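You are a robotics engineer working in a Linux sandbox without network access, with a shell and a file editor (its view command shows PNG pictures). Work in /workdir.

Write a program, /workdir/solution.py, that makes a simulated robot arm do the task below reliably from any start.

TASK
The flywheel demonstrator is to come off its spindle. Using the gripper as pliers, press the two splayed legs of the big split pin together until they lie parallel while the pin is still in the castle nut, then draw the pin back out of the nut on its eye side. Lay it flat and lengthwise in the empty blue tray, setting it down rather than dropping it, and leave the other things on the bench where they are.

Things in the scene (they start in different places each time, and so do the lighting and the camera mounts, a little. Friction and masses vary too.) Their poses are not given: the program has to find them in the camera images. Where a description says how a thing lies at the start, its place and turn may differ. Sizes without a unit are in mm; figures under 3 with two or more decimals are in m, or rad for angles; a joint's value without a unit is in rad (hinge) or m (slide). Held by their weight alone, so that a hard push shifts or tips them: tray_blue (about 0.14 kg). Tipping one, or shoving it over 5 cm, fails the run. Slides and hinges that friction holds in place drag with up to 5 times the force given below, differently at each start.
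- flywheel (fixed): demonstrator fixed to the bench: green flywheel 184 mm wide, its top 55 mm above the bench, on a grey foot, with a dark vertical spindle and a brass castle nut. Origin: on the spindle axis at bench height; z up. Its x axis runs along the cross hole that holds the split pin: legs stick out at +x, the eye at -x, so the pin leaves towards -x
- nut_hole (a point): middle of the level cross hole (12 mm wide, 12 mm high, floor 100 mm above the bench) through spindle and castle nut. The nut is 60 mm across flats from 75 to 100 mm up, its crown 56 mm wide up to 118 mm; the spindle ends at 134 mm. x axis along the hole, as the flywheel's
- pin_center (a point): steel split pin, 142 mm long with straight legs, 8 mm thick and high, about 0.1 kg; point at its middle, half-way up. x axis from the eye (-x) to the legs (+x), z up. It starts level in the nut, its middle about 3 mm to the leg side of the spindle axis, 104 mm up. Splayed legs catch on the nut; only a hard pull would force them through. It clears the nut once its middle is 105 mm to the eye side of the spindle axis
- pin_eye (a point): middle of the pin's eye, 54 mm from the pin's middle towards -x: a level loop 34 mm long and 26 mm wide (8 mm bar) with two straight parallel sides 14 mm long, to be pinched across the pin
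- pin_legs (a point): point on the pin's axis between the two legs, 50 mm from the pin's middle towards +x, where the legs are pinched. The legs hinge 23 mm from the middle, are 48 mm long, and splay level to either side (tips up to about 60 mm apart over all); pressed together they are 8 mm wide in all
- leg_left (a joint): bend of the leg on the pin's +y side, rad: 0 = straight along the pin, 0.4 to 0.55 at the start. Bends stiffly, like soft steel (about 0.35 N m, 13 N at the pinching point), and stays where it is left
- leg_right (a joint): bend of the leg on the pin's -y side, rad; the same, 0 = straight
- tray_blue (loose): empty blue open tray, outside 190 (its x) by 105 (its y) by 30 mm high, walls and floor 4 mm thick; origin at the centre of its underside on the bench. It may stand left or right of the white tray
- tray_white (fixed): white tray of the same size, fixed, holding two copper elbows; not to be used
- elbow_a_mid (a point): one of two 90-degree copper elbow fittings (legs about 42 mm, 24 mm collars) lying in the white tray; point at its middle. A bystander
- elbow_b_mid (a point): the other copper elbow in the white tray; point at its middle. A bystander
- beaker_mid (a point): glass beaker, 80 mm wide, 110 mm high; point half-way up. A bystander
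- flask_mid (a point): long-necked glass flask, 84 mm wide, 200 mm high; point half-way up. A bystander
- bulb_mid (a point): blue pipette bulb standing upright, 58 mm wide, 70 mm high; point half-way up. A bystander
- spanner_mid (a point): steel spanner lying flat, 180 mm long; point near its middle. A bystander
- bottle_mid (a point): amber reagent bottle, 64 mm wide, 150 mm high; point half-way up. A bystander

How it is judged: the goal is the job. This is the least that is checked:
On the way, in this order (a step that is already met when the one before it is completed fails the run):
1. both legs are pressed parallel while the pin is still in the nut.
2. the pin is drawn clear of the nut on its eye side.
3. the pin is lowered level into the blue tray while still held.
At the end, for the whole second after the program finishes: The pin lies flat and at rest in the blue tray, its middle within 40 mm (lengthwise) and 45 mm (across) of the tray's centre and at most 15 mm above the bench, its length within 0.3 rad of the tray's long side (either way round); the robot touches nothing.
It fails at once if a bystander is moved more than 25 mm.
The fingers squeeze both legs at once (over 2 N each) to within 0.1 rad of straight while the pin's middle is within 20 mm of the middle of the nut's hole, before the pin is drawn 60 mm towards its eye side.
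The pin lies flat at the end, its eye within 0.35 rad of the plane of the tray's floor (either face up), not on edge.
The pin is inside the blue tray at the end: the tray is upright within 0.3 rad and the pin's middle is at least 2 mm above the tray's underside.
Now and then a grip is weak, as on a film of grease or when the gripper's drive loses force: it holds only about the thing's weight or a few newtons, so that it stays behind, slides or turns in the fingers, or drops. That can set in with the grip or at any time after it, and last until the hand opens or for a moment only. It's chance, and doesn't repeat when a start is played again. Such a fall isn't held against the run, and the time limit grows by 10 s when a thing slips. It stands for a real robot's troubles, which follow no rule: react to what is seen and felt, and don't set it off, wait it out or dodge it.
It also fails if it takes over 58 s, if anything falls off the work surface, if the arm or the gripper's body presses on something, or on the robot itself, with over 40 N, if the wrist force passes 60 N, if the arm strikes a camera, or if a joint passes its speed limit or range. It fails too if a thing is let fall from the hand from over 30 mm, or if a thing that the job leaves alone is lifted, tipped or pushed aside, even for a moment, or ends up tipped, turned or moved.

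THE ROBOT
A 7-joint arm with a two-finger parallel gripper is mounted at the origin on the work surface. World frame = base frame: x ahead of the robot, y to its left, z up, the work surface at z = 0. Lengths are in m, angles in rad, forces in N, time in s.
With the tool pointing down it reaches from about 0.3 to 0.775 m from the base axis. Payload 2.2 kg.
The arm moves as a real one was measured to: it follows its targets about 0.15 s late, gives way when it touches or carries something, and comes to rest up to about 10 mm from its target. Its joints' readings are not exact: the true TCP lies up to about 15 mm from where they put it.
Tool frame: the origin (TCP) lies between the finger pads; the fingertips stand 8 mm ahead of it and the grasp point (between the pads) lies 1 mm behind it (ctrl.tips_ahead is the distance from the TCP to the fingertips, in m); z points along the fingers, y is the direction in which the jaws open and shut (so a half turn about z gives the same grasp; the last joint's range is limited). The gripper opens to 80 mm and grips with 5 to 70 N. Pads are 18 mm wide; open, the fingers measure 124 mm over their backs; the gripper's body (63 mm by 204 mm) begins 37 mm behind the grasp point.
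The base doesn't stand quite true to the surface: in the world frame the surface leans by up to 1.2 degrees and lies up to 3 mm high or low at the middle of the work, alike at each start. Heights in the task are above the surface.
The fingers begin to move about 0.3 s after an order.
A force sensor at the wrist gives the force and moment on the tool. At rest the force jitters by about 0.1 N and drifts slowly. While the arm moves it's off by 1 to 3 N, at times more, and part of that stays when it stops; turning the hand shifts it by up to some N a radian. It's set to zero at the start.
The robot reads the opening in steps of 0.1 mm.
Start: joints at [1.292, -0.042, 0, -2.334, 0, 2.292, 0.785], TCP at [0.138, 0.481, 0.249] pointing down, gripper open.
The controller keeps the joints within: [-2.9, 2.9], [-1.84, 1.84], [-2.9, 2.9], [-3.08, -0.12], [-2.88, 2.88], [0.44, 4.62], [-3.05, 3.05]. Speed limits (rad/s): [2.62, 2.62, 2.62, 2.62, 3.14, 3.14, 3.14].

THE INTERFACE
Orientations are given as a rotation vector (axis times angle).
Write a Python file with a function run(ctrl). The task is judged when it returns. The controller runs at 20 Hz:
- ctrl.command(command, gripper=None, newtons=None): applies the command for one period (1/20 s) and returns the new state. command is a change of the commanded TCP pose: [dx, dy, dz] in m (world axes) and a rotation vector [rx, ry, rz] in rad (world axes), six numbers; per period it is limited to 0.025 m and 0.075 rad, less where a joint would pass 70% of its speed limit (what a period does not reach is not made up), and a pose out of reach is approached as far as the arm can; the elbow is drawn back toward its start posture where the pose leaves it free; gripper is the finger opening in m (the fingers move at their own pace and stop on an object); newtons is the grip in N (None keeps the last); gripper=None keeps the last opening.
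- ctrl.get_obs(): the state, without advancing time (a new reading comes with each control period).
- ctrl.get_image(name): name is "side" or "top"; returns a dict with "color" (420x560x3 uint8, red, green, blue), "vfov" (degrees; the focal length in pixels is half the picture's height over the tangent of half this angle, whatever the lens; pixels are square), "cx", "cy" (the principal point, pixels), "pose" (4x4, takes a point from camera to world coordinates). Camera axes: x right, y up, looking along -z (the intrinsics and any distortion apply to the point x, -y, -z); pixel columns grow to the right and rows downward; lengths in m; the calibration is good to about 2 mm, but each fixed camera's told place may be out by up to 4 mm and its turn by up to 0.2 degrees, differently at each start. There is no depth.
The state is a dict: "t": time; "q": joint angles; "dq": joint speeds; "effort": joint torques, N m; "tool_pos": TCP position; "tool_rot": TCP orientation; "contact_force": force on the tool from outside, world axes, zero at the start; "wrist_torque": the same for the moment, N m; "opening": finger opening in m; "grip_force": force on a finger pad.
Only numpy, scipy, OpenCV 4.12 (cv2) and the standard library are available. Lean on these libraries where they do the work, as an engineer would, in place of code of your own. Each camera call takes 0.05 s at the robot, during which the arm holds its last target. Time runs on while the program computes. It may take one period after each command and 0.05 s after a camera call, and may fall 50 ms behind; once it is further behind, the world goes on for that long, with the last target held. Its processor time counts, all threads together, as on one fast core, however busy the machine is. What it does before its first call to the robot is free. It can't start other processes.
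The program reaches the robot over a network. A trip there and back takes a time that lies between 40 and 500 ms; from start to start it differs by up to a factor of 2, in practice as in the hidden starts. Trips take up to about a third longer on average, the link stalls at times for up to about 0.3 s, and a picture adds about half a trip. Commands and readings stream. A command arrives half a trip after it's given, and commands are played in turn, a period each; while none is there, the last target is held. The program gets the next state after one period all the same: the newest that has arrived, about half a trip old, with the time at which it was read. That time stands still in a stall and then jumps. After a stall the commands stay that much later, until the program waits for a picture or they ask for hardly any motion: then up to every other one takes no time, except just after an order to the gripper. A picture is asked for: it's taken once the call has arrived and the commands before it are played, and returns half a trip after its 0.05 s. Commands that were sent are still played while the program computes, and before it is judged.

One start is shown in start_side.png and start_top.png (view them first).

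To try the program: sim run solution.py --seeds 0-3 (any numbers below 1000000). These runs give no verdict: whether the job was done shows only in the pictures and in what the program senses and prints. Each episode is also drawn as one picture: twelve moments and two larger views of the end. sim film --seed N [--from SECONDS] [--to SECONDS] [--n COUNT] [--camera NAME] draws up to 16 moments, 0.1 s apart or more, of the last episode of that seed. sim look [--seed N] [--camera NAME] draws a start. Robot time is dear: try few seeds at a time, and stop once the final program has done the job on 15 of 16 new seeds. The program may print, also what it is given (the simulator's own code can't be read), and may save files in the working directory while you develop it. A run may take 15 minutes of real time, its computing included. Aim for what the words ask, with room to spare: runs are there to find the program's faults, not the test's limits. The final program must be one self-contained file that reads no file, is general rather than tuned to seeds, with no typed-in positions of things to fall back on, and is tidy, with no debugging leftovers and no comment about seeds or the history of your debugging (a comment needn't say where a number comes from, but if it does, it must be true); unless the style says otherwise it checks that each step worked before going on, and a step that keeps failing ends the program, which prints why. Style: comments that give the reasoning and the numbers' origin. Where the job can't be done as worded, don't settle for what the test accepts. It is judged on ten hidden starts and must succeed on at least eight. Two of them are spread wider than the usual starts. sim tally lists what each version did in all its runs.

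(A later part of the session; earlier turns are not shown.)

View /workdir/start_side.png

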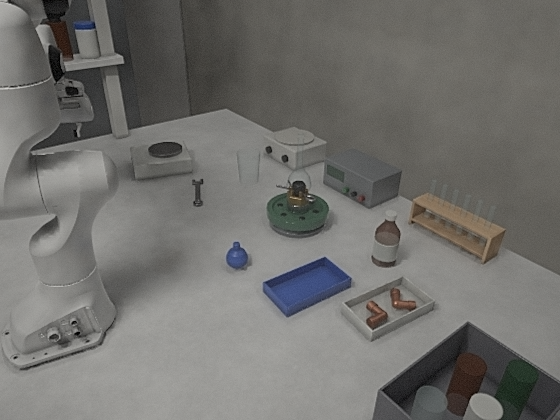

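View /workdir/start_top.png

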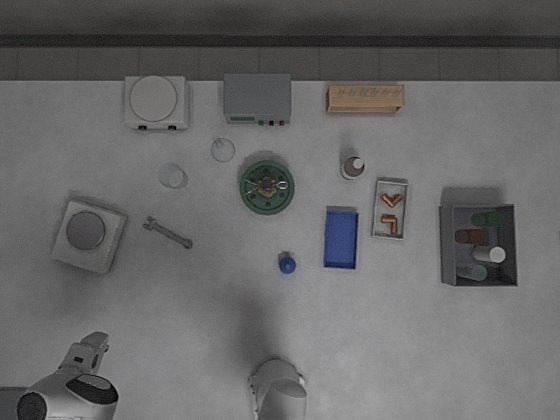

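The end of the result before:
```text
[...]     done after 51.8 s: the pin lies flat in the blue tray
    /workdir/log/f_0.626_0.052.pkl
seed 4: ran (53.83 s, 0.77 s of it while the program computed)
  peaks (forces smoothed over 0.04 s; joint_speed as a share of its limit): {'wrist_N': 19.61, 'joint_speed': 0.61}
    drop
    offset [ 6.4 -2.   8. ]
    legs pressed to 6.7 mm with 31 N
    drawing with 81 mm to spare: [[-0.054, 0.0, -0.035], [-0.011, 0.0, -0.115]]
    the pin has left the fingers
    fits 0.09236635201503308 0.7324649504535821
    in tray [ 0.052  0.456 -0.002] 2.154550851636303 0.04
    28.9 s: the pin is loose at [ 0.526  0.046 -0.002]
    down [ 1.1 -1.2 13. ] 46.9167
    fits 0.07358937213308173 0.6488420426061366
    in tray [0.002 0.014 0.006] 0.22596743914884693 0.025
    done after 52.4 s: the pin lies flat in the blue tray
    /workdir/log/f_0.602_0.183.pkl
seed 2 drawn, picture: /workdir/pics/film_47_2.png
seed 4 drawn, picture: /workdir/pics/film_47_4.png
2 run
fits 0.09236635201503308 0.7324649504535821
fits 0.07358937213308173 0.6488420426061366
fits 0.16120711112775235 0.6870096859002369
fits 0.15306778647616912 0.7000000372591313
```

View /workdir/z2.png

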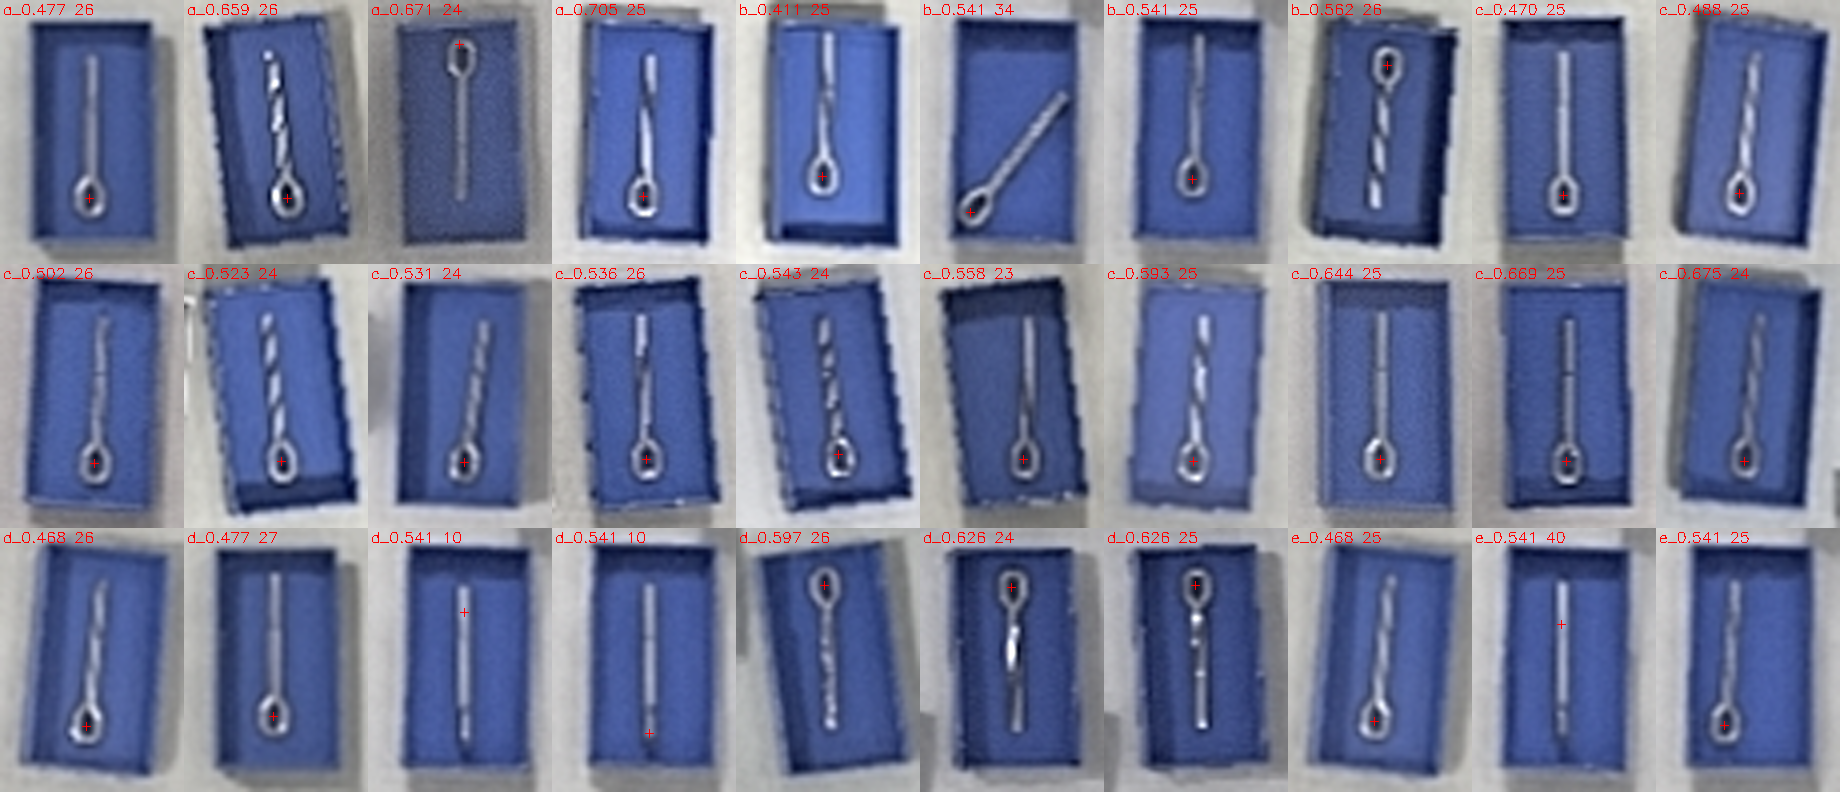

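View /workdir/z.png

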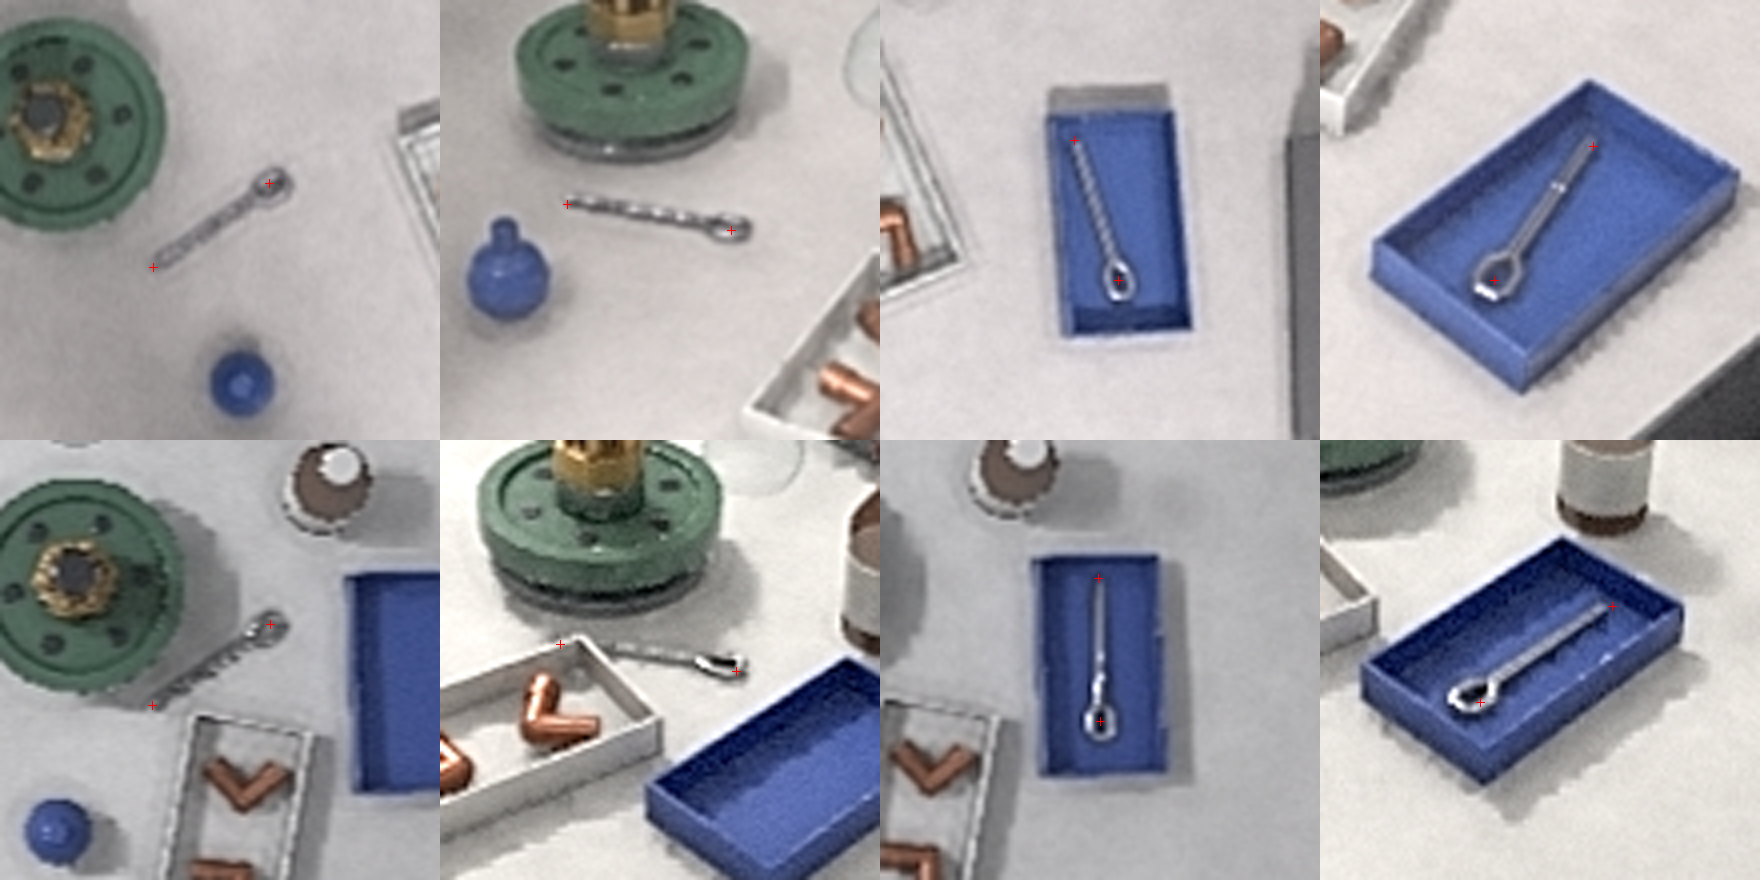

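```bash
cd /workdir; python3 weak.py log/f_* | tr ' ' '\n' | grep pick_; python3 - <<'E'
def rep(s,a,b):
    assert a in s,a
    return s.replace(a,b)
s=open('p1.py').read()
s=rep(s,"return self.raised(top, side, change, place, yaw)","return self.raised(top, side, place, yaw)")
s=rep(s,"def raised(self, top, side, top_change, middle, yaw):","def raised(self, top, side, middle, yaw):")
s=rep(s,"        side_change = self.change(self.side, side.rgb)\n        shank, loop = self.fit(side, side_change, middles, axes)\n","        shank, loop = self.fit(side, self.change(self.side, side.rgb), middles, axes)\n")
a=s.index("        # From above, a pin on its edge is a plain bar");b=s.index("def width_in_tray")
s=s[:a]+"        return Sighting(middles[best], axes[best])\n\n\n"+s[b:]
s=rep(s,'''    widths = []
''','''    widths = [0.0]
''')
s=rep(s,'''        widths.append(np.ptp(across[profile <= (profile.min() + profile.max()) / 2]))''','''        if np.ptp(profile) > 0.12:      # otherwise there is only floor here
            widths.append(np.ptp(across[profile <= (profile.min() + profile.max()) / 2]))''')
s=rep(s,'''    def placing(self, hold):
        """(gap, (hand point, yaw)) for laying down the pin when it is held `hold` from its middle."""''','''    def placing(self, hold, twist=0.0):
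        """(gap, (hand point, yaw)) for laying down the pin.

        It is held `hold` from its middle, with the hand turned by `twist` from its line.
        """''')
s=rep(s,"yaw = self.tray_yaw + flip + 0.15 * skew","yaw = self.tray_yaw + flip + twist + 0.15 * skew")
s=rep(s,'        print("fits", nut_fit, free_fit)\n','')
open('p1.py','w').write(s)

s=open('p3.py').read()
s=rep(s,'''"""Take up a fallen pin; returns where it is held, along the hand's x axis."""''','''"""Take up a fallen pin; returns where along the hand's x axis it is held, and its twist."""''')
s=rep(s,'''        return hold if heading(yaw) @ pin.axis > 0 else -hold''','''        # Friction can keep the eye from swinging square. It then reads wider than its usual
        # 25 mm, by about 11 mm a radian.
        twist = np.sign(skew) * np.clip((arm.opening - 0.025) / 0.011, 0, abs(skew))
        return (hold if heading(yaw) @ pin.axis > 0 else -hold), twist''')
s=rep(s,'''    def lay_down(self, hold):
        arm = self.arm
        gap, (point, yaw) = self.layout.placing(hold)''','''    def lay_down(self, hold, twist=0.0):
        """Carry the pin over the tray, lower it until the floor is felt, and let go."""
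        arm = self.arm
        gap, (point, yaw) = self.layout.placing(hold, twist)''')
s=rep(s,"self.lay_down(self.pick_up(pin))","self.lay_down(*self.pick_up(pin))")
a=s.index("        eye = at_height(pin.middle + EYE");b=s.index("    def look(")
s=s[:a]+'''        # From the side with more room; 24 mm is half of fingers and bar, and 6 mm to spare.
        push = heading(layout.tray_yaw + np.pi / 2) * np.copysign(1, layout.in_tray_frame(pin.middle)[1])
        # From above it looks like a plain bar, so either end may be the eye and both are swept.
        first, second = at_height(pin.middle, 0) + np.outer([EYE, -EYE], heading(pin.yaw))
        way = [first - 0.024 * push, first + 0.004 * push, second - 0.024 * push, second + 0.004 * push]
        turn = hand_rotation(layout.tray_yaw)
        gap = min(clearance(layout.obstacles, point + 0.012 * UP, turn) for point in [*way, pin.middle])
        if gap < 0:
            raise Failure("the pin stands on its edge, and there is no room to tip it over")
        arm.fingers(0.0)
        arm.travel(way[0] + self.offset + TRAVEL_HEIGHT * UP, turn)
        arm.hoist(self.offset[2] + 0.050, gap)
        arm.wait(0.3)
        if not arm.touch(-UP, 0.060, speed=0.04):
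            raise Failure("the floor of the tray is not felt")
        # The fingertips then pass over a pin that lies flat, 8 mm high.
        arm.move(arm.position + 0.015 * UP)
        arm.settle(0.003)
        height = arm.target[2]
        for point in (way[1], way[0], way[2], way[3]):
            arm.move(at_height(point + self.offset, height), speed=0.12)
            arm.wait(0.2)

'''+s[b:]
s=rep(s,"if in_place and now + 12 > time_limit:     # as timed, tipping takes 11 to 12 s","if in_place and now + 14 > time_limit:     # tipping it over takes about that long")
for l in ['        print("offset", (self.offset*1000).round(1))\n','''        print("down", ((arm.position-point)*1000).round(1), arm.state['t'])\n''','''            print("in tray", self.layout.in_tray_frame(pin.middle).round(3), pin.yaw - self.layout.tray_yaw, width_in_tray(top, pin))\n''']:s=rep(s,l,'')
open('p3.py','w').write(s)
E
sh mk.sh g f2.py; python3 eyes.py 'log/[abcdef]_*'; sim run dev.py --seeds 4,7 | grep -v printed; cp z.png z2.png; python3 looks.py log/g_*; cat solution.py
```

View /workdir/z2.png

View /workdir/z.png

```text
pick_@35.6:15N/54.2
pick_@35.6:4N/54.2
pick_.take@36.5:0N/37.7
pick_.take@36.5:0N/32.8
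pick_.take@36.6:24N/27.9
pick_.take@36.6:70N/26.2
pick_@35.4:2N/43.7
pick_.take@36.6:0N/23.1
pick_.take@36.6:3N/18.1
pick_.take@36.7:0N/13.1
pick_.take@36.7:66N/8.7
pick_.rise@37.8:68N/6.8
seed 4: stopped at 40.36 s: the program stopped with an error, or used up its computing time (40.36 s, 0.54 s of it while the program computed)
  peaks (forces smoothed over 0.04 s; joint_speed as a share of its limit): {'wrist_N': 19.65, 'joint_speed': 0.61}
    Traceback (most recent call last):
      File "/workdir/dev.py", line 1013, in run
        try:_run(s)
            ~~~~^^^
      File "/workdir/dev.py", line 987, in run
        Job(ctrl).do()
        ~~~~~~~~~~~~^^
      File "/workdir/dev.py", line 965, in do
        self.lay_down(*self.pick_up(pin))
        ~~~~~~~~~~~~~^^^^^^^^^^^^^^^^^^^^
    TypeError: _l() takes 2 positional arguments but 3 were given
    drop
    legs pressed to 6.7 mm with 31 N
    drawing with 80 mm to spare: [[-0.054, 0.0, -0.035], [-0.011, 0.0, -0.115]]
    the pin has left the fingers
    29.5 s: the pin is loose at [ 0.531  0.063 -0.002]
    /workdir/log/g_0.602_0.183.pkl
seed 7: ran (56.01 s, 0.91 s of it while the program computed)
  peaks (forces smoothed over 0.04 s; joint_speed as a share of its limit): {'wrist_N': 21.14, 'joint_speed': 0.64}
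    edge
    legs pressed to 6.6 mm with 25 N
    drawing with 87 mm to spare: [[-0.054, 0.0, -0.035], [-0.011, 0.0, -0.115]]
    40.9 s: the pin is on its edge at [ 0.584 -0.189  0.01 ]
    done after 54.4 s: the pin lies flat in the blue tray
    /workdir/log/g_0.540_0.112.pkl
seed 4 drawn, picture: /workdir/pics/film_49_4.png
seed 7 drawn, picture: /workdir/pics/film_49_7.png
2 run
"""Close the legs of a split pin, draw it from its castle nut and lay it in the blue tray.

The top camera gives the layout. Camera and arm can disagree by 20 mm, more than the job allows,
so the hand then feels for the spindle and works from there. Every grip is checked, and a pin that
has slipped is looked for and taken again.

Lengths are in m, angles in rad, forces in N. Sizes come from the task description unless marked
as measured. The hand is always yawed so that its x axis points from the pin's eye to its legs.
"""
import functools
import itertools
from dataclasses import dataclass

import cv2
import numpy as np
from scipy import ndimage, optimize, spatial
from scipy.spatial.transform import Rotation

UP = np.array([0.0, 0.0, 1.0])
PERIOD = 0.05

# Flywheel and nut, heights above the bench.
WHEEL_RADIUS, WHEEL_TOP = 0.092, 0.055
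SPINDLE_RADIUS, SPINDLE_TOP = 0.019, 0.134   # radius measured by gripping the spindle
NUT_HALF_WIDTH = 0.030
PIN_HEIGHT = 0.104

# Pin, along its axis from its middle.
PIN_START = 0.003       # the middle starts this far to the leg side of the spindle
PIN_SQUEEZED = -0.001   # closing the legs was seen to move it about 4 mm to the eye side
PIN_CLEAR = -0.105      # here it is out of the nut
EYE, HINGE, TIP = -0.054, 0.023, 0.071
BALANCE = -0.011        # centre of mass of 72 mm of bar in the eye and 108 mm of shank and legs
EYE_WIDTH, PIN_WIDTH = 0.026, 0.008

TRAY_LENGTH, TRAY_WIDTH, TRAY_HEIGHT, TRAY_FLOOR = 0.190, 0.105, 0.030, 0.004

# Hand, from the TCP.
TIPS_AHEAD, PAD_HALF_WIDTH = 0.008, 0.009
BODY_HALF_SIZE = np.array([0.0315, 0.102, 0.05])
BODY_CENTRE = np.array([0.0, 0.0, -0.038 - BODY_HALF_SIZE[2]])

TRAVEL_HEIGHT = 0.230   # fingertips and pin pass over the tallest thing, the 200 mm flask
NEAREST = 0.29          # the hand does not reach down to anything nearer to the base
LOOKOUT = np.array([0.22, 0.26, 0.28])  # here the arm hides the work from neither camera
ROOM = 0.015            # gap wanted between the hand's body and anything else
FULL_GRIP, SOFT_GRIP = 70.0, 8.0
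EMPTY = 0.002           # an opening below this holds nothing
ATTEMPTS = 4
TIME_LIMIT, SLIP_ALLOWANCE = 58.0, 10.0


class Failure(Exception):
    """A step cannot be completed; the message says why."""


class Slip(Exception):
    """The pin is not in the fingers as it should be, and has to be looked for."""


# ---------------------------------------------------------------------------------- geometry

def heading(yaw):
    return np.array([np.cos(yaw), np.sin(yaw), 0.0])


def at_height(point, z):
    return np.array([point[0], point[1], z])


def hand_rotation(yaw, roll=0.0):
    """Fingers down and jaws across `yaw`, then rolled about the `yaw` direction."""
    return Rotation.from_euler("xz", [np.pi + roll, yaw])


def placed(points, origin, yaw):
    """World positions of the level outline `points` (n x 2) put at `origin`, turned by `yaw`."""
    return origin + points[:, :1] * heading(yaw) + points[:, 1:] * heading(yaw + np.pi / 2)


def circle(radius, count, phase=0.0):
    angles = phase + np.arange(count) * 2 * np.pi / count
    return radius * np.c_[np.cos(angles), np.sin(angles)]


def eye_outline(radius):
    """The eye as two half circles 8 mm apart; radius 9 mm is the middle of its bar."""
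    points = circle(radius, 16, np.pi / 16)
    points[:, 0] += EYE + 0.004 * np.sign(points[:, 0])
    return points


def maximise(score, start, steps):
    """Local maximum of `score`; `steps` sets the scale of each unknown."""
    start, steps = np.asarray(start, float), np.asarray(steps, float)
    simplex = np.vstack([np.zeros(len(start)), np.eye(len(start))])
    fit = optimize.minimize(lambda x: -score(start + x * steps), simplex[0], method="Nelder-Mead",
                            options={"initial_simplex": simplex, "xatol": 0.05, "fatol": np.inf})
    return start + fit.x * steps, -fit.fun


# ------------------------------------------------------------------------------------ vision

class View:
    """The mean of some pictures from one camera, with that camera's projection."""

    def __init__(self, shots):
        shot = shots[0]
        self.rgb = np.mean([s["color"] for s in shots], axis=0, dtype=np.float32)
        focal = self.rgb.shape[0] / 2 / np.tan(np.radians(shot["vfov"]) / 2)
        intrinsics = np.array([[focal, 0, shot["cx"]], [0, focal, shot["cy"]], [0, 0, 1]])
        self.matrix = intrinsics @ np.diag([1, -1, -1]) @ np.linalg.inv(shot["pose"])[:3]
        self.place = shot["pose"][:3, 3]

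    def project(self, points):
        pixels = points @ self.matrix[:, :3].T + self.matrix[:, 3]
        return pixels[..., :2] / pixels[..., 2:]

    def slide(self, point, z):
        """The point at height `z` that this camera sees in the same pixel as `point`."""
        return point + (point - self.place) * (z - point[2]) / (point[2] - self.place[2])

    def sample(self, image, points):
        pixels = self.project(points)
        return ndimage.map_coordinates(image, [pixels[..., 1], pixels[..., 0]], order=1,
                                       mode="nearest")


class Plan:
    """A picture redrawn to scale on the level plane at height `z`, over the arm's reach."""

    CELL = 0.003    # about one pixel of the top camera
    CORNER, SIZE = (0.20, -0.58), (230, 350)

    def __init__(self, view, image, z):
        self.z = z
        to_world = np.array([[self.CELL, 0, self.CORNER[0]], [0, self.CELL, self.CORNER[1]],
                             [0, 0, z], [0, 0, 1]])
        self.image = cv2.warpPerspective(image, view.matrix @ to_world, self.SIZE,
                                         flags=cv2.INTER_LINEAR | cv2.WARP_INVERSE_MAP)

    def point(self, cell):
        return np.append(np.add(self.CORNER, np.multiply(cell, self.CELL)), self.z)

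    def shifted(self, offset):
        """For every cell, the picture at `offset` from that cell."""
        return cv2.warpAffine(self.image, np.c_[np.eye(2), -offset / self.CELL], self.SIZE,
                              borderMode=cv2.BORDER_REPLICATE)

    def mean_over(self, outline):
        """For every cell, the picture's mean over `outline` (n x 2) centred on that cell."""
        cells = np.rint(outline / self.CELL).astype(int)
        half = np.abs(cells).max()
        kernel = np.zeros((2 * half + 1, 2 * half + 1), np.float32)
        np.add.at(kernel, (cells[:, 1] + half, cells[:, 0] + half), 1 / len(cells))
        return cv2.filter2D(self.image, -1, kernel)

    def mean_over_band(self, inner, outer):
        radii = np.arange(inner, outer, self.CELL)
        return self.mean_over(np.vstack([circle(radius, 120) for radius in radii]))

    def peak(self, scores):
        _, best, _, cell = cv2.minMaxLoc(scores)
        return self.point(cell), best


def find_wheel(top):
    """Rough place of the spindle, at pin height: the middle of a green disc of the right size."""
    red, green, blue = cv2.split(cv2.blur(top.rgb, (3, 3)))
    greenness = np.clip((green - np.maximum(red, 0.9 * blue)) / (green + 10), 0, 0.15) / 0.15
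    plan = Plan(top, greenness, WHEEL_TOP - 0.005)
    centre, score = plan.peak(plan.mean_over_band(0.070, WHEEL_RADIUS)
                              - plan.mean_over_band(WHEEL_RADIUS + 0.003, 0.110))
    if score < 0.3:
        raise Failure("the flywheel is not in the top picture")
    return at_height(centre, PIN_HEIGHT)


def find_splayed_pin(top, wheel):
    """Middle and yaw of the pin in the nut, by fitting its eye and legs to the picture."""
    # Steel is bright in both red and blue; the green wheel and the brass nut are not.
    steel = np.log(np.minimum(top.rgb[..., 0], top.rgb[..., 2]) + 20)
    eye = np.vstack([eye_outline(0.009), eye_outline(0.002), eye_outline(0.016)])
    eye_weights = np.repeat([1, -0.5, -0.5], 16) / 16
    along, across = (grid.ravel() for grid in
                     np.meshgrid(np.linspace(0.014, 0.044, 8), [0, 0.005, -0.005]))
    leg_weights = np.repeat([1, -0.5, -0.5], 8) / 16
    # The wheel's six dark holes (measured in the pictures) stand at fixed angles to the pin and
    # steady the yaw when a leg catches no light.
    holes = np.vstack([circle(0.060, 6, np.pi / 6 + turn) for turn in (0, 0.2, -0.2)])
    hole_weights = np.repeat([-1, 0.5, 0.5], 6) / 6
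    weights = np.concatenate([eye_weights, leg_weights, leg_weights, hole_weights])

    def score(x, y, yaw, left=0.48, right=0.48):
        """Fit of the model; x and y may be arrays of places to try."""
        legs = [placed(np.c_[along, across], np.array([HINGE, 0.002, 0]), splay)[:, :2] * [1, side]
                for splay, side in ((left, 1), (right, -1))]
        pin = placed(np.vstack([eye, *legs]), (PIN_HEIGHT + 0.002) * UP, yaw)
        web = placed(holes - [PIN_START, 0], (WHEEL_TOP - 0.008) * UP, yaw)
        middles = np.stack([x, y, 0 * x], axis=-1)
        return top.sample(steel, middles[..., None, :] + np.vstack([pin, web])) @ weights

    # The thin legs make many local maxima, so the whole range is searched before refining.
    shifts = np.linspace(-0.0075, 0.0075, 7)
    xs, ys = (grid.ravel() for grid in np.meshgrid(wheel[0] + shifts, wheel[1] + shifts))
    yaws = np.arange(-np.pi / 2, 3 * np.pi / 2, 0.04)
    scores = np.array([score(xs, ys, yaw) for yaw in yaws])
    turn, place = np.unravel_index(scores.argmax(), scores.shape)
    (x, y, yaw, _, _), fit = maximise(lambda unknowns: score(*unknowns),
                                      [xs[place], ys[place], yaws[turn], 0.48, 0.48],
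                                      [0.001, 0.001, 0.02, 0.04, 0.04])
    if fit < 0.3:
        raise Failure("no split pin is seen in the nut")
    return np.array([x, y, PIN_HEIGHT]), yaw


def blueness(view):
    """About 0.5 on the tray and the bulb, about 0 on steel and on the bench, in light or shade."""
    red, _, blue = cv2.split(view.rgb)
    return (blue - red) / (blue + 10)


def find_blue_things(top):
    """Centre and yaw of the blue tray, and the place of the blue bulb (None if unseen)."""
    plan = Plan(top, blueness(top), TRAY_HEIGHT / 2)
    contours, _ = cv2.findContours((plan.image > 0.22).astype(np.uint8), cv2.RETR_EXTERNAL,
                                   cv2.CHAIN_APPROX_NONE)
    tray = bulb = None
    for contour in contours:
        centre, size, degrees = cv2.minAreaRect(contour)
        short, long = np.sort(size) * plan.CELL
        if abs(long - TRAY_LENGTH) < 0.025 and abs(short - TRAY_WIDTH) < 0.025:
            yaw = np.radians(degrees + (90 if size[1] > size[0] else 0))
            tray = at_height(plan.point(centre), 0), (yaw + np.pi / 2) % np.pi - np.pi / 2
        elif 0.04 < short and long < 0.08:
            bulb = plan.point(centre)
    if tray is None:
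        raise Failure("the blue tray is not in the top picture")
    return *tray, bulb


def find_bottle(top):
    """The bottle shows from above as a dull brown shoulder with a lighter cap on it."""
    balanced = cv2.blur(top.rgb, (3, 3)) / np.median(top.rgb[::4, ::4], axis=(0, 1))
    redness = 1 - balanced[..., 2] / (balanced[..., 0] + 0.01)
    # Copper, brass and wood are more vivid than the amber glass and count against a place.
    brown = Plan(top, np.select([redness > 0.28, redness > 0.06], [-1, 1]).astype(np.float32), 0.10)
    shoulder = brown.mean_over_band(0.009, 0.030) - np.abs(brown.mean_over_band(0.039, 0.050))
    light = Plan(top, np.log(balanced[..., 1] + 0.1), 0.15)
    cap = light.mean_over_band(0.003, 0.012) - light.mean_over_band(0.018, 0.024)
    centre, score = brown.peak(np.minimum(shoulder, 3 * cap))
    return centre if score > 0.3 else None


def find_flask(top):
    """The flask shows only as a thin circle some 10 % darker than what lies either side of it."""
    plan = Plan(top, np.log(cv2.GaussianBlur(top.rgb[..., 0], (0, 0), 0.6) + 10), 0.042)
    votes = []
    for direction in circle(1.0, 32):
        inside, rim, outside = (plan.shifted(radius * direction) for radius in (0.030, 0.039, 0.046))
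        dip = np.minimum(inside, outside) - rim
        votes.append(np.clip(dip / 0.05, -0.5, 1) * (outside - rim < 0.35))
    centre, score = plan.peak(np.mean(votes, axis=0))
    return centre if score > 0.33 else None


@dataclass
class Sighting:
    """Where the pin was seen: its middle and the unit vector from its eye to its legs."""
    middle: np.ndarray
    axis: np.ndarray
    in_nut: bool = False

    @property
    def yaw(self):
        return np.arctan2(self.axis[1], self.axis[0])


class PinFinder:
    """Finds the closed pin wherever it lies, as a pin-shaped change from the first pictures."""

    # Each part is points on the steel (weights above 0) against points beside it (below 0).
    SHANK = (np.array([(x, y) for y in (0, 0.011, -0.011) for x in np.linspace(-0.030, 0.066, 25)]
                      + [(x, 0) for x in (-0.083, -0.078, 0.078, 0.083)]),
             np.repeat([3, -1.5, -1.5, -2], [25, 25, 25, 4]))
    # The eye's sides count most, since its ends look like any other part of the bar.
    LOOP = (np.vstack([eye_outline(0.009), eye_outline(0.021)]),
            np.concatenate([0.4 + 3.2 * circle(1.0, 16, np.pi / 16)[:, 1] ** 2, np.full(16, -2)]))

    def __init__(self, top, side, middle, yaw):
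        self.middle, self.yaw = middle, yaw
< truncated lines 334-728 >
...ers(0.0, 20)   # closed, the fingers are the probe for the spindle
        top, side = self.arm.view("top", 2), self.arm.view("side", 2)
        self.layout = Layout(top)
        self.finder = PinFinder(top, side, self.layout.pin, self.layout.yaw)
        self.axis = heading(self.layout.yaw)
        self.offset = np.zeros(3)   # from the camera's frame to the arm's, found by touch

    def at_nut(self, along, height):
        """Arm coordinates of a point over the pin's line, `along` it from the spindle."""
        return at_height(self.layout.spindle, height) + along * self.axis + self.offset

    def shift_offset(self, direction, expected):
        """The hand is known by touch to be at `expected`, as far as `direction` goes."""
        self.offset = self.offset + direction * ((self.arm.position - expected) @ direction)

    def rise(self, each=None):
        """Straight up to where the hand may travel."""
        gap = clearance(self.layout.obstacles, self.arm.position - self.offset, self.arm.rotation)
        self.arm.hoist(TRAVEL_HEIGHT + self.offset[2], gap, each)

    def feel_spindle(self):
        """Touch the spindle's top, then its side, then grip it: one coordinate from each."""
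        arm = self.arm
        arm.travel(self.at_nut(0, TRAVEL_HEIGHT), hand_rotation(self.layout.yaw))
        on_top = SPINDLE_TOP + TIPS_AHEAD
        arm.move(self.at_nut(0, on_top + 0.022))
        arm.wait(0.3)
        if not arm.touch(-UP, 0.040):
            raise Failure("the spindle is not felt where it was seen")
        self.shift_offset(UP, self.at_nut(0, on_top))

        # At this height the fingertips are half-way between the nut's crown and the spindle's top.
        beside, over = on_top - 0.008, on_top + 0.010
        against = SPINDLE_RADIUS + PAD_HALF_WIDTH
        for along, height in ((0, over), (against + 0.022, over), (against + 0.022, beside)):
            arm.move(self.at_nut(along, height))
        arm.wait(0.2)
        if not arm.touch(-self.axis, 0.042):
            raise Failure("the side of the spindle is not felt")
        self.shift_offset(self.axis, self.at_nut(against, beside))

        arm.fingers(0.08)
        arm.trim = np.zeros(3)
        arm.move(self.at_nut(against + 0.006, beside))
        for _ in range(ATTEMPTS):
            arm.open(0.08)
            arm.move(self.at_nut(0, beside))
            arm.settle(0.003)
            # The arm is soft (about 0.7 N/mm), so the closing fingers pull it onto the spindle.
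            width = arm.grip(25)
            self.shift_offset(np.cross(UP, self.axis), self.at_nut(0, beside))
            if abs(width - 2 * SPINDLE_RADIUS) < 0.003:
                return
            print(f"spindle gripped at {width * 1000:.1f} mm, gripping again")
        raise Failure("the fingers do not close on the spindle")

    def close_legs(self):
        arm = self.arm
        arm.fingers(0.08)
        arm.trim = np.zeros(3)
        arm.move(at_height(self.at_nut(0, 0), arm.position[2]))
        arm.await_opening(0.06)
        # The pads cover the legs' tips, where they have most leverage.
        along = PIN_START + TIP - PAD_HALF_WIDTH - 0.002
        arm.move(self.at_nut(along, SPINDLE_TOP))
        arm.move(self.at_nut(along, PIN_HEIGHT))
        arm.settle(0.002)
        for _ in range(ATTEMPTS):
            # 2 mm under the pin's width: the pads give a little, and more would cross the tips.
            width = arm.grip(FULL_GRIP, PIN_WIDTH - 0.002)
            print(f"legs pressed to {width * 1000:.1f} mm with {arm.state['grip_force']:.0f} N")
            if width < PIN_WIDTH:
                return
            arm.open(min(width + 0.02, 0.08))
        raise Failure("the legs cannot be pressed together")

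    def take(self, narrowest, widest):
        """Grip the pin, and make sure of it by width and force."""
        arm = self.arm
        for _ in range(ATTEMPTS):
            width = arm.grip(FULL_GRIP)
            if not narrowest < width < widest:
                arm.open(width + 0.02)
                raise Slip(f"the fingers closed to {width * 1000:.1f} mm and have not got the pin")
            if arm.state["grip_force"] > FULL_GRIP / 2:
                return
            print(f"grip of only {arm.state['grip_force']:.0f} N, gripping again")
            arm.open(width + 0.015)
        raise Failure("the gripper has no force")

    def check_held(self):
        if self.arm.opening < EMPTY:
            raise Slip("the pin has left the fingers")

    def draw(self, middle):
        """Draw the pin, now `middle` from the spindle, out of the nut; returns where it is held."""
        arm, upright = self.arm, hand_rotation(self.layout.yaw)
        gap, strokes = self.layout.drawing(middle)
        print(f"drawing with {gap * 1000:.0f} mm to spare:", np.round(strokes, 3).tolist())
        if gap < -0.005:
            raise Failure("there is no room for the hand to draw the pin and lay it down")
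        # The TCP goes 2 mm above the pin's axis, so the fingertips end just below the pin.
        height, over = PIN_HEIGHT + 0.002, SPINDLE_TOP + TIPS_AHEAD + 0.010
        arm.fingers(0.05)
        if arm.position[2] < over + self.offset[2]:
            arm.await_opening(0.02)
            arm.trim = np.zeros(3)
            arm.move(at_height(arm.target, over + self.offset[2]))
        else:
            arm.travel(self.at_nut(middle + strokes[0][0], TRAVEL_HEIGHT), upright)
        arm.move(self.at_nut(middle + strokes[0][0], over))

        for number, (hold, roll, end) in enumerate(strokes):
            if number:
                arm.open(EYE_WIDTH + 0.018)     # wide enough to pass along the eye
            arm.move(self.at_nut(middle + hold, height))
            arm.settle()
            width = EYE_WIDTH if hold == EYE else PIN_WIDTH
            self.take(width - 0.006, width + 0.004)
            grasp = self.at_nut(middle + hold, height) + (arm.position - arm.target) @ self.axis * self.axis
            if roll:
                arm.move(arm.target, hand_rotation(self.layout.yaw, roll))
            arm.trim = np.zeros(3)
            # 1 mm up takes the pin's weight off the floor of the hole, which has 4 mm of play.
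            self.pull(grasp + (end - middle) * self.axis + 0.001 * UP)
            middle = end

        # A pin that has slid in the fingers may still reach into the nut, and then holds the hand down.
        for _ in range(ATTEMPTS):
            low = arm.target
            if not arm.touch(UP, 0.018, speed=0.05, newtons=5.0, each=self.check_held):
                break
            arm.move(low)
            self.pull(low - 0.012 * self.axis)
        else:
            raise Failure("the pin does not come clear of the nut")
        self.rise(self.check_held)
        if roll:
            arm.move(arm.target, upright, each=self.check_held)
        return hold

    def pull(self, goal):
        """Pull along the pin's line. Closed legs slide with a few N; more means they have caught."""
        arm, rest = self.arm, self.arm.force

        def caught():
            self.check_held()
            return (arm.force - rest) @ self.axis > 20

        if not arm.move(goal, speed=0.09, each=caught):
            raise Failure("the pin is stuck in the nut")
        arm.wait(0.3)
        for _ in range(20):
            if (arm.position - goal) @ self.axis < 0.002:
                break
            arm.correct()
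            arm.step()
        self.check_held()

    def pick_up(self, pin):
        """Take up a fallen pin; returns where along the hand's x axis it is held, and its twist."""
        arm, layout = self.arm, self.layout
        gap, (hold, skew) = layout.picking(pin)
        if gap < 0:
            raise Failure("the fallen pin lies too close to other things to be picked up")
        point = pin.middle + hold * pin.axis
        # Of the two hand yaws that give this grip, the one nearer the middle of the wrist's range.
        yaw = (pin.yaw + skew + np.pi / 4) % np.pi - np.pi / 4
        opening = (EYE_WIDTH if hold == EYE else PIN_WIDTH) + 0.022 + 0.025 * abs(skew)
        if layout.encloses(pin):
            inside = layout.in_tray_frame(point)
            # The fingers, 14 mm thick at the tip, have to pass inside the tray's side walls.
            limit = TRAY_WIDTH / 2 - 0.004 - 0.014 - opening / 2
            shift = np.clip(np.clip(inside[1], -limit, limit) - inside[1], -0.007, 0.007)
            point = point + shift * heading(layout.tray_yaw + np.pi / 2)
        point = point + self.offset
        arm.fingers(opening)
        arm.travel(at_height(point, TRAVEL_HEIGHT + self.offset[2]), hand_rotation(yaw))
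        arm.hoist(point[2] + 0.045, gap)
        arm.settle(0.003)
        # Heights from the cameras are good to about 6 mm, so a low pin is felt for by its support.
        depth = 0.030 if pin.middle[2] < 0.018 or layout.encloses(pin) else 0.0
        if arm.touch(-UP, arm.position[2] - point[2] + depth, speed=0.035, newtons=3.0):
            arm.move(arm.position + 0.003 * UP)
        else:
            arm.move(at_height(arm.target, arm.position[2]))
        self.take(EMPTY, EYE_WIDTH + 0.004)
        arm.move(arm.target + 0.03 * UP, speed=0.05, each=self.check_held)
        self.rise(self.check_held)
        # Friction can keep the eye from swinging square. It then reads wider than its usual
        # 25 mm, by about 11 mm a radian.
        twist = np.sign(skew) * np.clip((arm.opening - 0.025) / 0.011, 0, abs(skew))
        return (hold if heading(yaw) @ pin.axis > 0 else -hold), twist

    def lay_down(self, hold, twist=0.0):
        """Carry the pin over the tray, lower it until the floor is felt, and let go."""
        arm = self.arm
        gap, (point, yaw) = self.layout.placing(hold, twist)
        point = point + self.offset
        arm.travel(point + TRAVEL_HEIGHT * UP, hand_rotation(yaw), each=self.check_held)
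        # The feeling starts high enough for a pin that has turned upright in the fingers.
        arm.hoist(point[2] + TIP + abs(hold) + 0.020, gap, self.check_held)
        arm.wait(0.25)
        rest, down = arm.force, point[2] + TRAY_FLOOR + TIPS_AHEAD

        def descend(speed, newtons):
            if not arm.touch(-UP, arm.position[2] - down + 0.02, speed, newtons, rest, self.check_held):
                raise Failure("the floor of the tray is not felt")

        descend(0.045, 3.5)
        # Held softly, a tilted pin turns level as the hand comes the rest of the way down.
        arm.fingers(0.0, SOFT_GRIP)
        arm.wait(0.3)
        for stroke in (0.03, -0.03, None):
            descend(0.025, 7.0)
            if arm.position[2] < down + 0.015:
                break
            if stroke is None:
                raise Failure("the pin cannot be lowered into the tray")
            # Too steep to slide on its end: lean it over along the tray first.
            print("the pin stands on its end, leaning it over")
            arm.move(arm.target + stroke * heading(yaw), speed=0.04)
        arm.move(at_height(arm.target, arm.position[2] + 0.001))
        arm.open(arm.opening + 0.012)
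        arm.move(arm.target + TRAY_HEIGHT * UP, speed=0.06)

    def tip_over(self, pin):
        """Push a pin that stands on the edge of its eye over, with the closed fingertips."""
        arm, layout = self.arm, self.layout
        # From the side with more room; 24 mm is half of fingers and bar, and 6 mm to spare.
        push = heading(layout.tray_yaw + np.pi / 2) * np.copysign(1, layout.in_tray_frame(pin.middle)[1])
        # From above it looks like a plain bar, so either end may be the eye and both are swept.
        first, second = at_height(pin.middle, 0) + np.outer([EYE, -EYE], heading(pin.yaw))
        way = [first - 0.024 * push, first + 0.004 * push, second - 0.024 * push, second + 0.004 * push]
        turn = hand_rotation(layout.tray_yaw)
        gap = min(clearance(layout.obstacles, point + 0.012 * UP, turn) for point in [*way, pin.middle])
        if gap < 0:
            raise Failure("the pin stands on its edge, and there is no room to tip it over")
        arm.fingers(0.0)
        arm.travel(way[0] + self.offset + TRAVEL_HEIGHT * UP, turn)
        arm.hoist(self.offset[2] + 0.050, gap)
        arm.wait(0.3)
        if not arm.touch(-UP, 0.060, speed=0.04):
            raise Failure("the floor of the tray is not felt")
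        # The fingertips then pass over a pin that lies flat, 8 mm high.
        arm.move(arm.position + 0.015 * UP)
        arm.settle(0.003)
        height = arm.target[2]
        for point in (way[1], way[0], way[2], way[3]):
            arm.move(at_height(point + self.offset, height), speed=0.12)
            arm.wait(0.2)

    def look(self):
        """Withdraw the hand; returns the pin's pose and the top picture."""
        arm = self.arm
        last = arm.position - self.offset
        self.rise()
        arm.move(LOOKOUT, hand_rotation(0.3))
        for _ in range(2):
            arm.wait(0.15)
            top = arm.view("top", 2)
            pin = self.finder.find(top, arm.view("side"), last)
            if pin is not None:
                self.layout.tray, self.layout.tray_yaw, _ = find_blue_things(top)
                return pin, top
        raise Failure("the pin is nowhere to be seen")

    def do(self):
        self.feel_spindle()
        self.close_legs()
        pin = Sighting(self.layout.spindle + PIN_SQUEEZED * self.axis, self.axis, in_nut=True)
        in_place, time_limit = False, TIME_LIMIT
        for _ in range(ATTEMPTS):
            try:
                if in_place:
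                    self.tip_over(pin)
                elif pin.in_nut:
                    self.lay_down(self.draw((pin.middle - self.layout.spindle) @ self.axis))
                else:
                    self.lay_down(*self.pick_up(pin))
                set_down = True
            except Slip as slip:
                print(slip)
                set_down, time_limit = False, TIME_LIMIT + SLIP_ALLOWANCE
            pin, top = self.look()
            # A pin that has fallen into the tray is taken up again: it is to be set down.
            in_place = (set_down and self.layout.encloses(pin)
                        and abs(np.sin(pin.yaw - self.layout.tray_yaw)) < 0.27)
            now = self.arm.state["t"]
            if in_place and width_in_tray(top, pin) > 0.019:
                print(f"done after {now:.1f} s: the pin lies flat in the blue tray")
                return
            state = "on its edge" if in_place else "in the nut" if pin.in_nut else "loose"
            print(f"{now:.1f} s: the pin is {state} at {pin.middle.round(3)}")
            if in_place and now + 14 > time_limit:     # tipping it over takes about that long
                raise Failure("there is no time left to tip the pin over")
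        raise Failure(f"the pin does not lie in the tray after {ATTEMPTS} attempts")


def run(ctrl):
    try:
        Job(ctrl).do()
    except Failure as failure:
        print("stopped:", failure)
```

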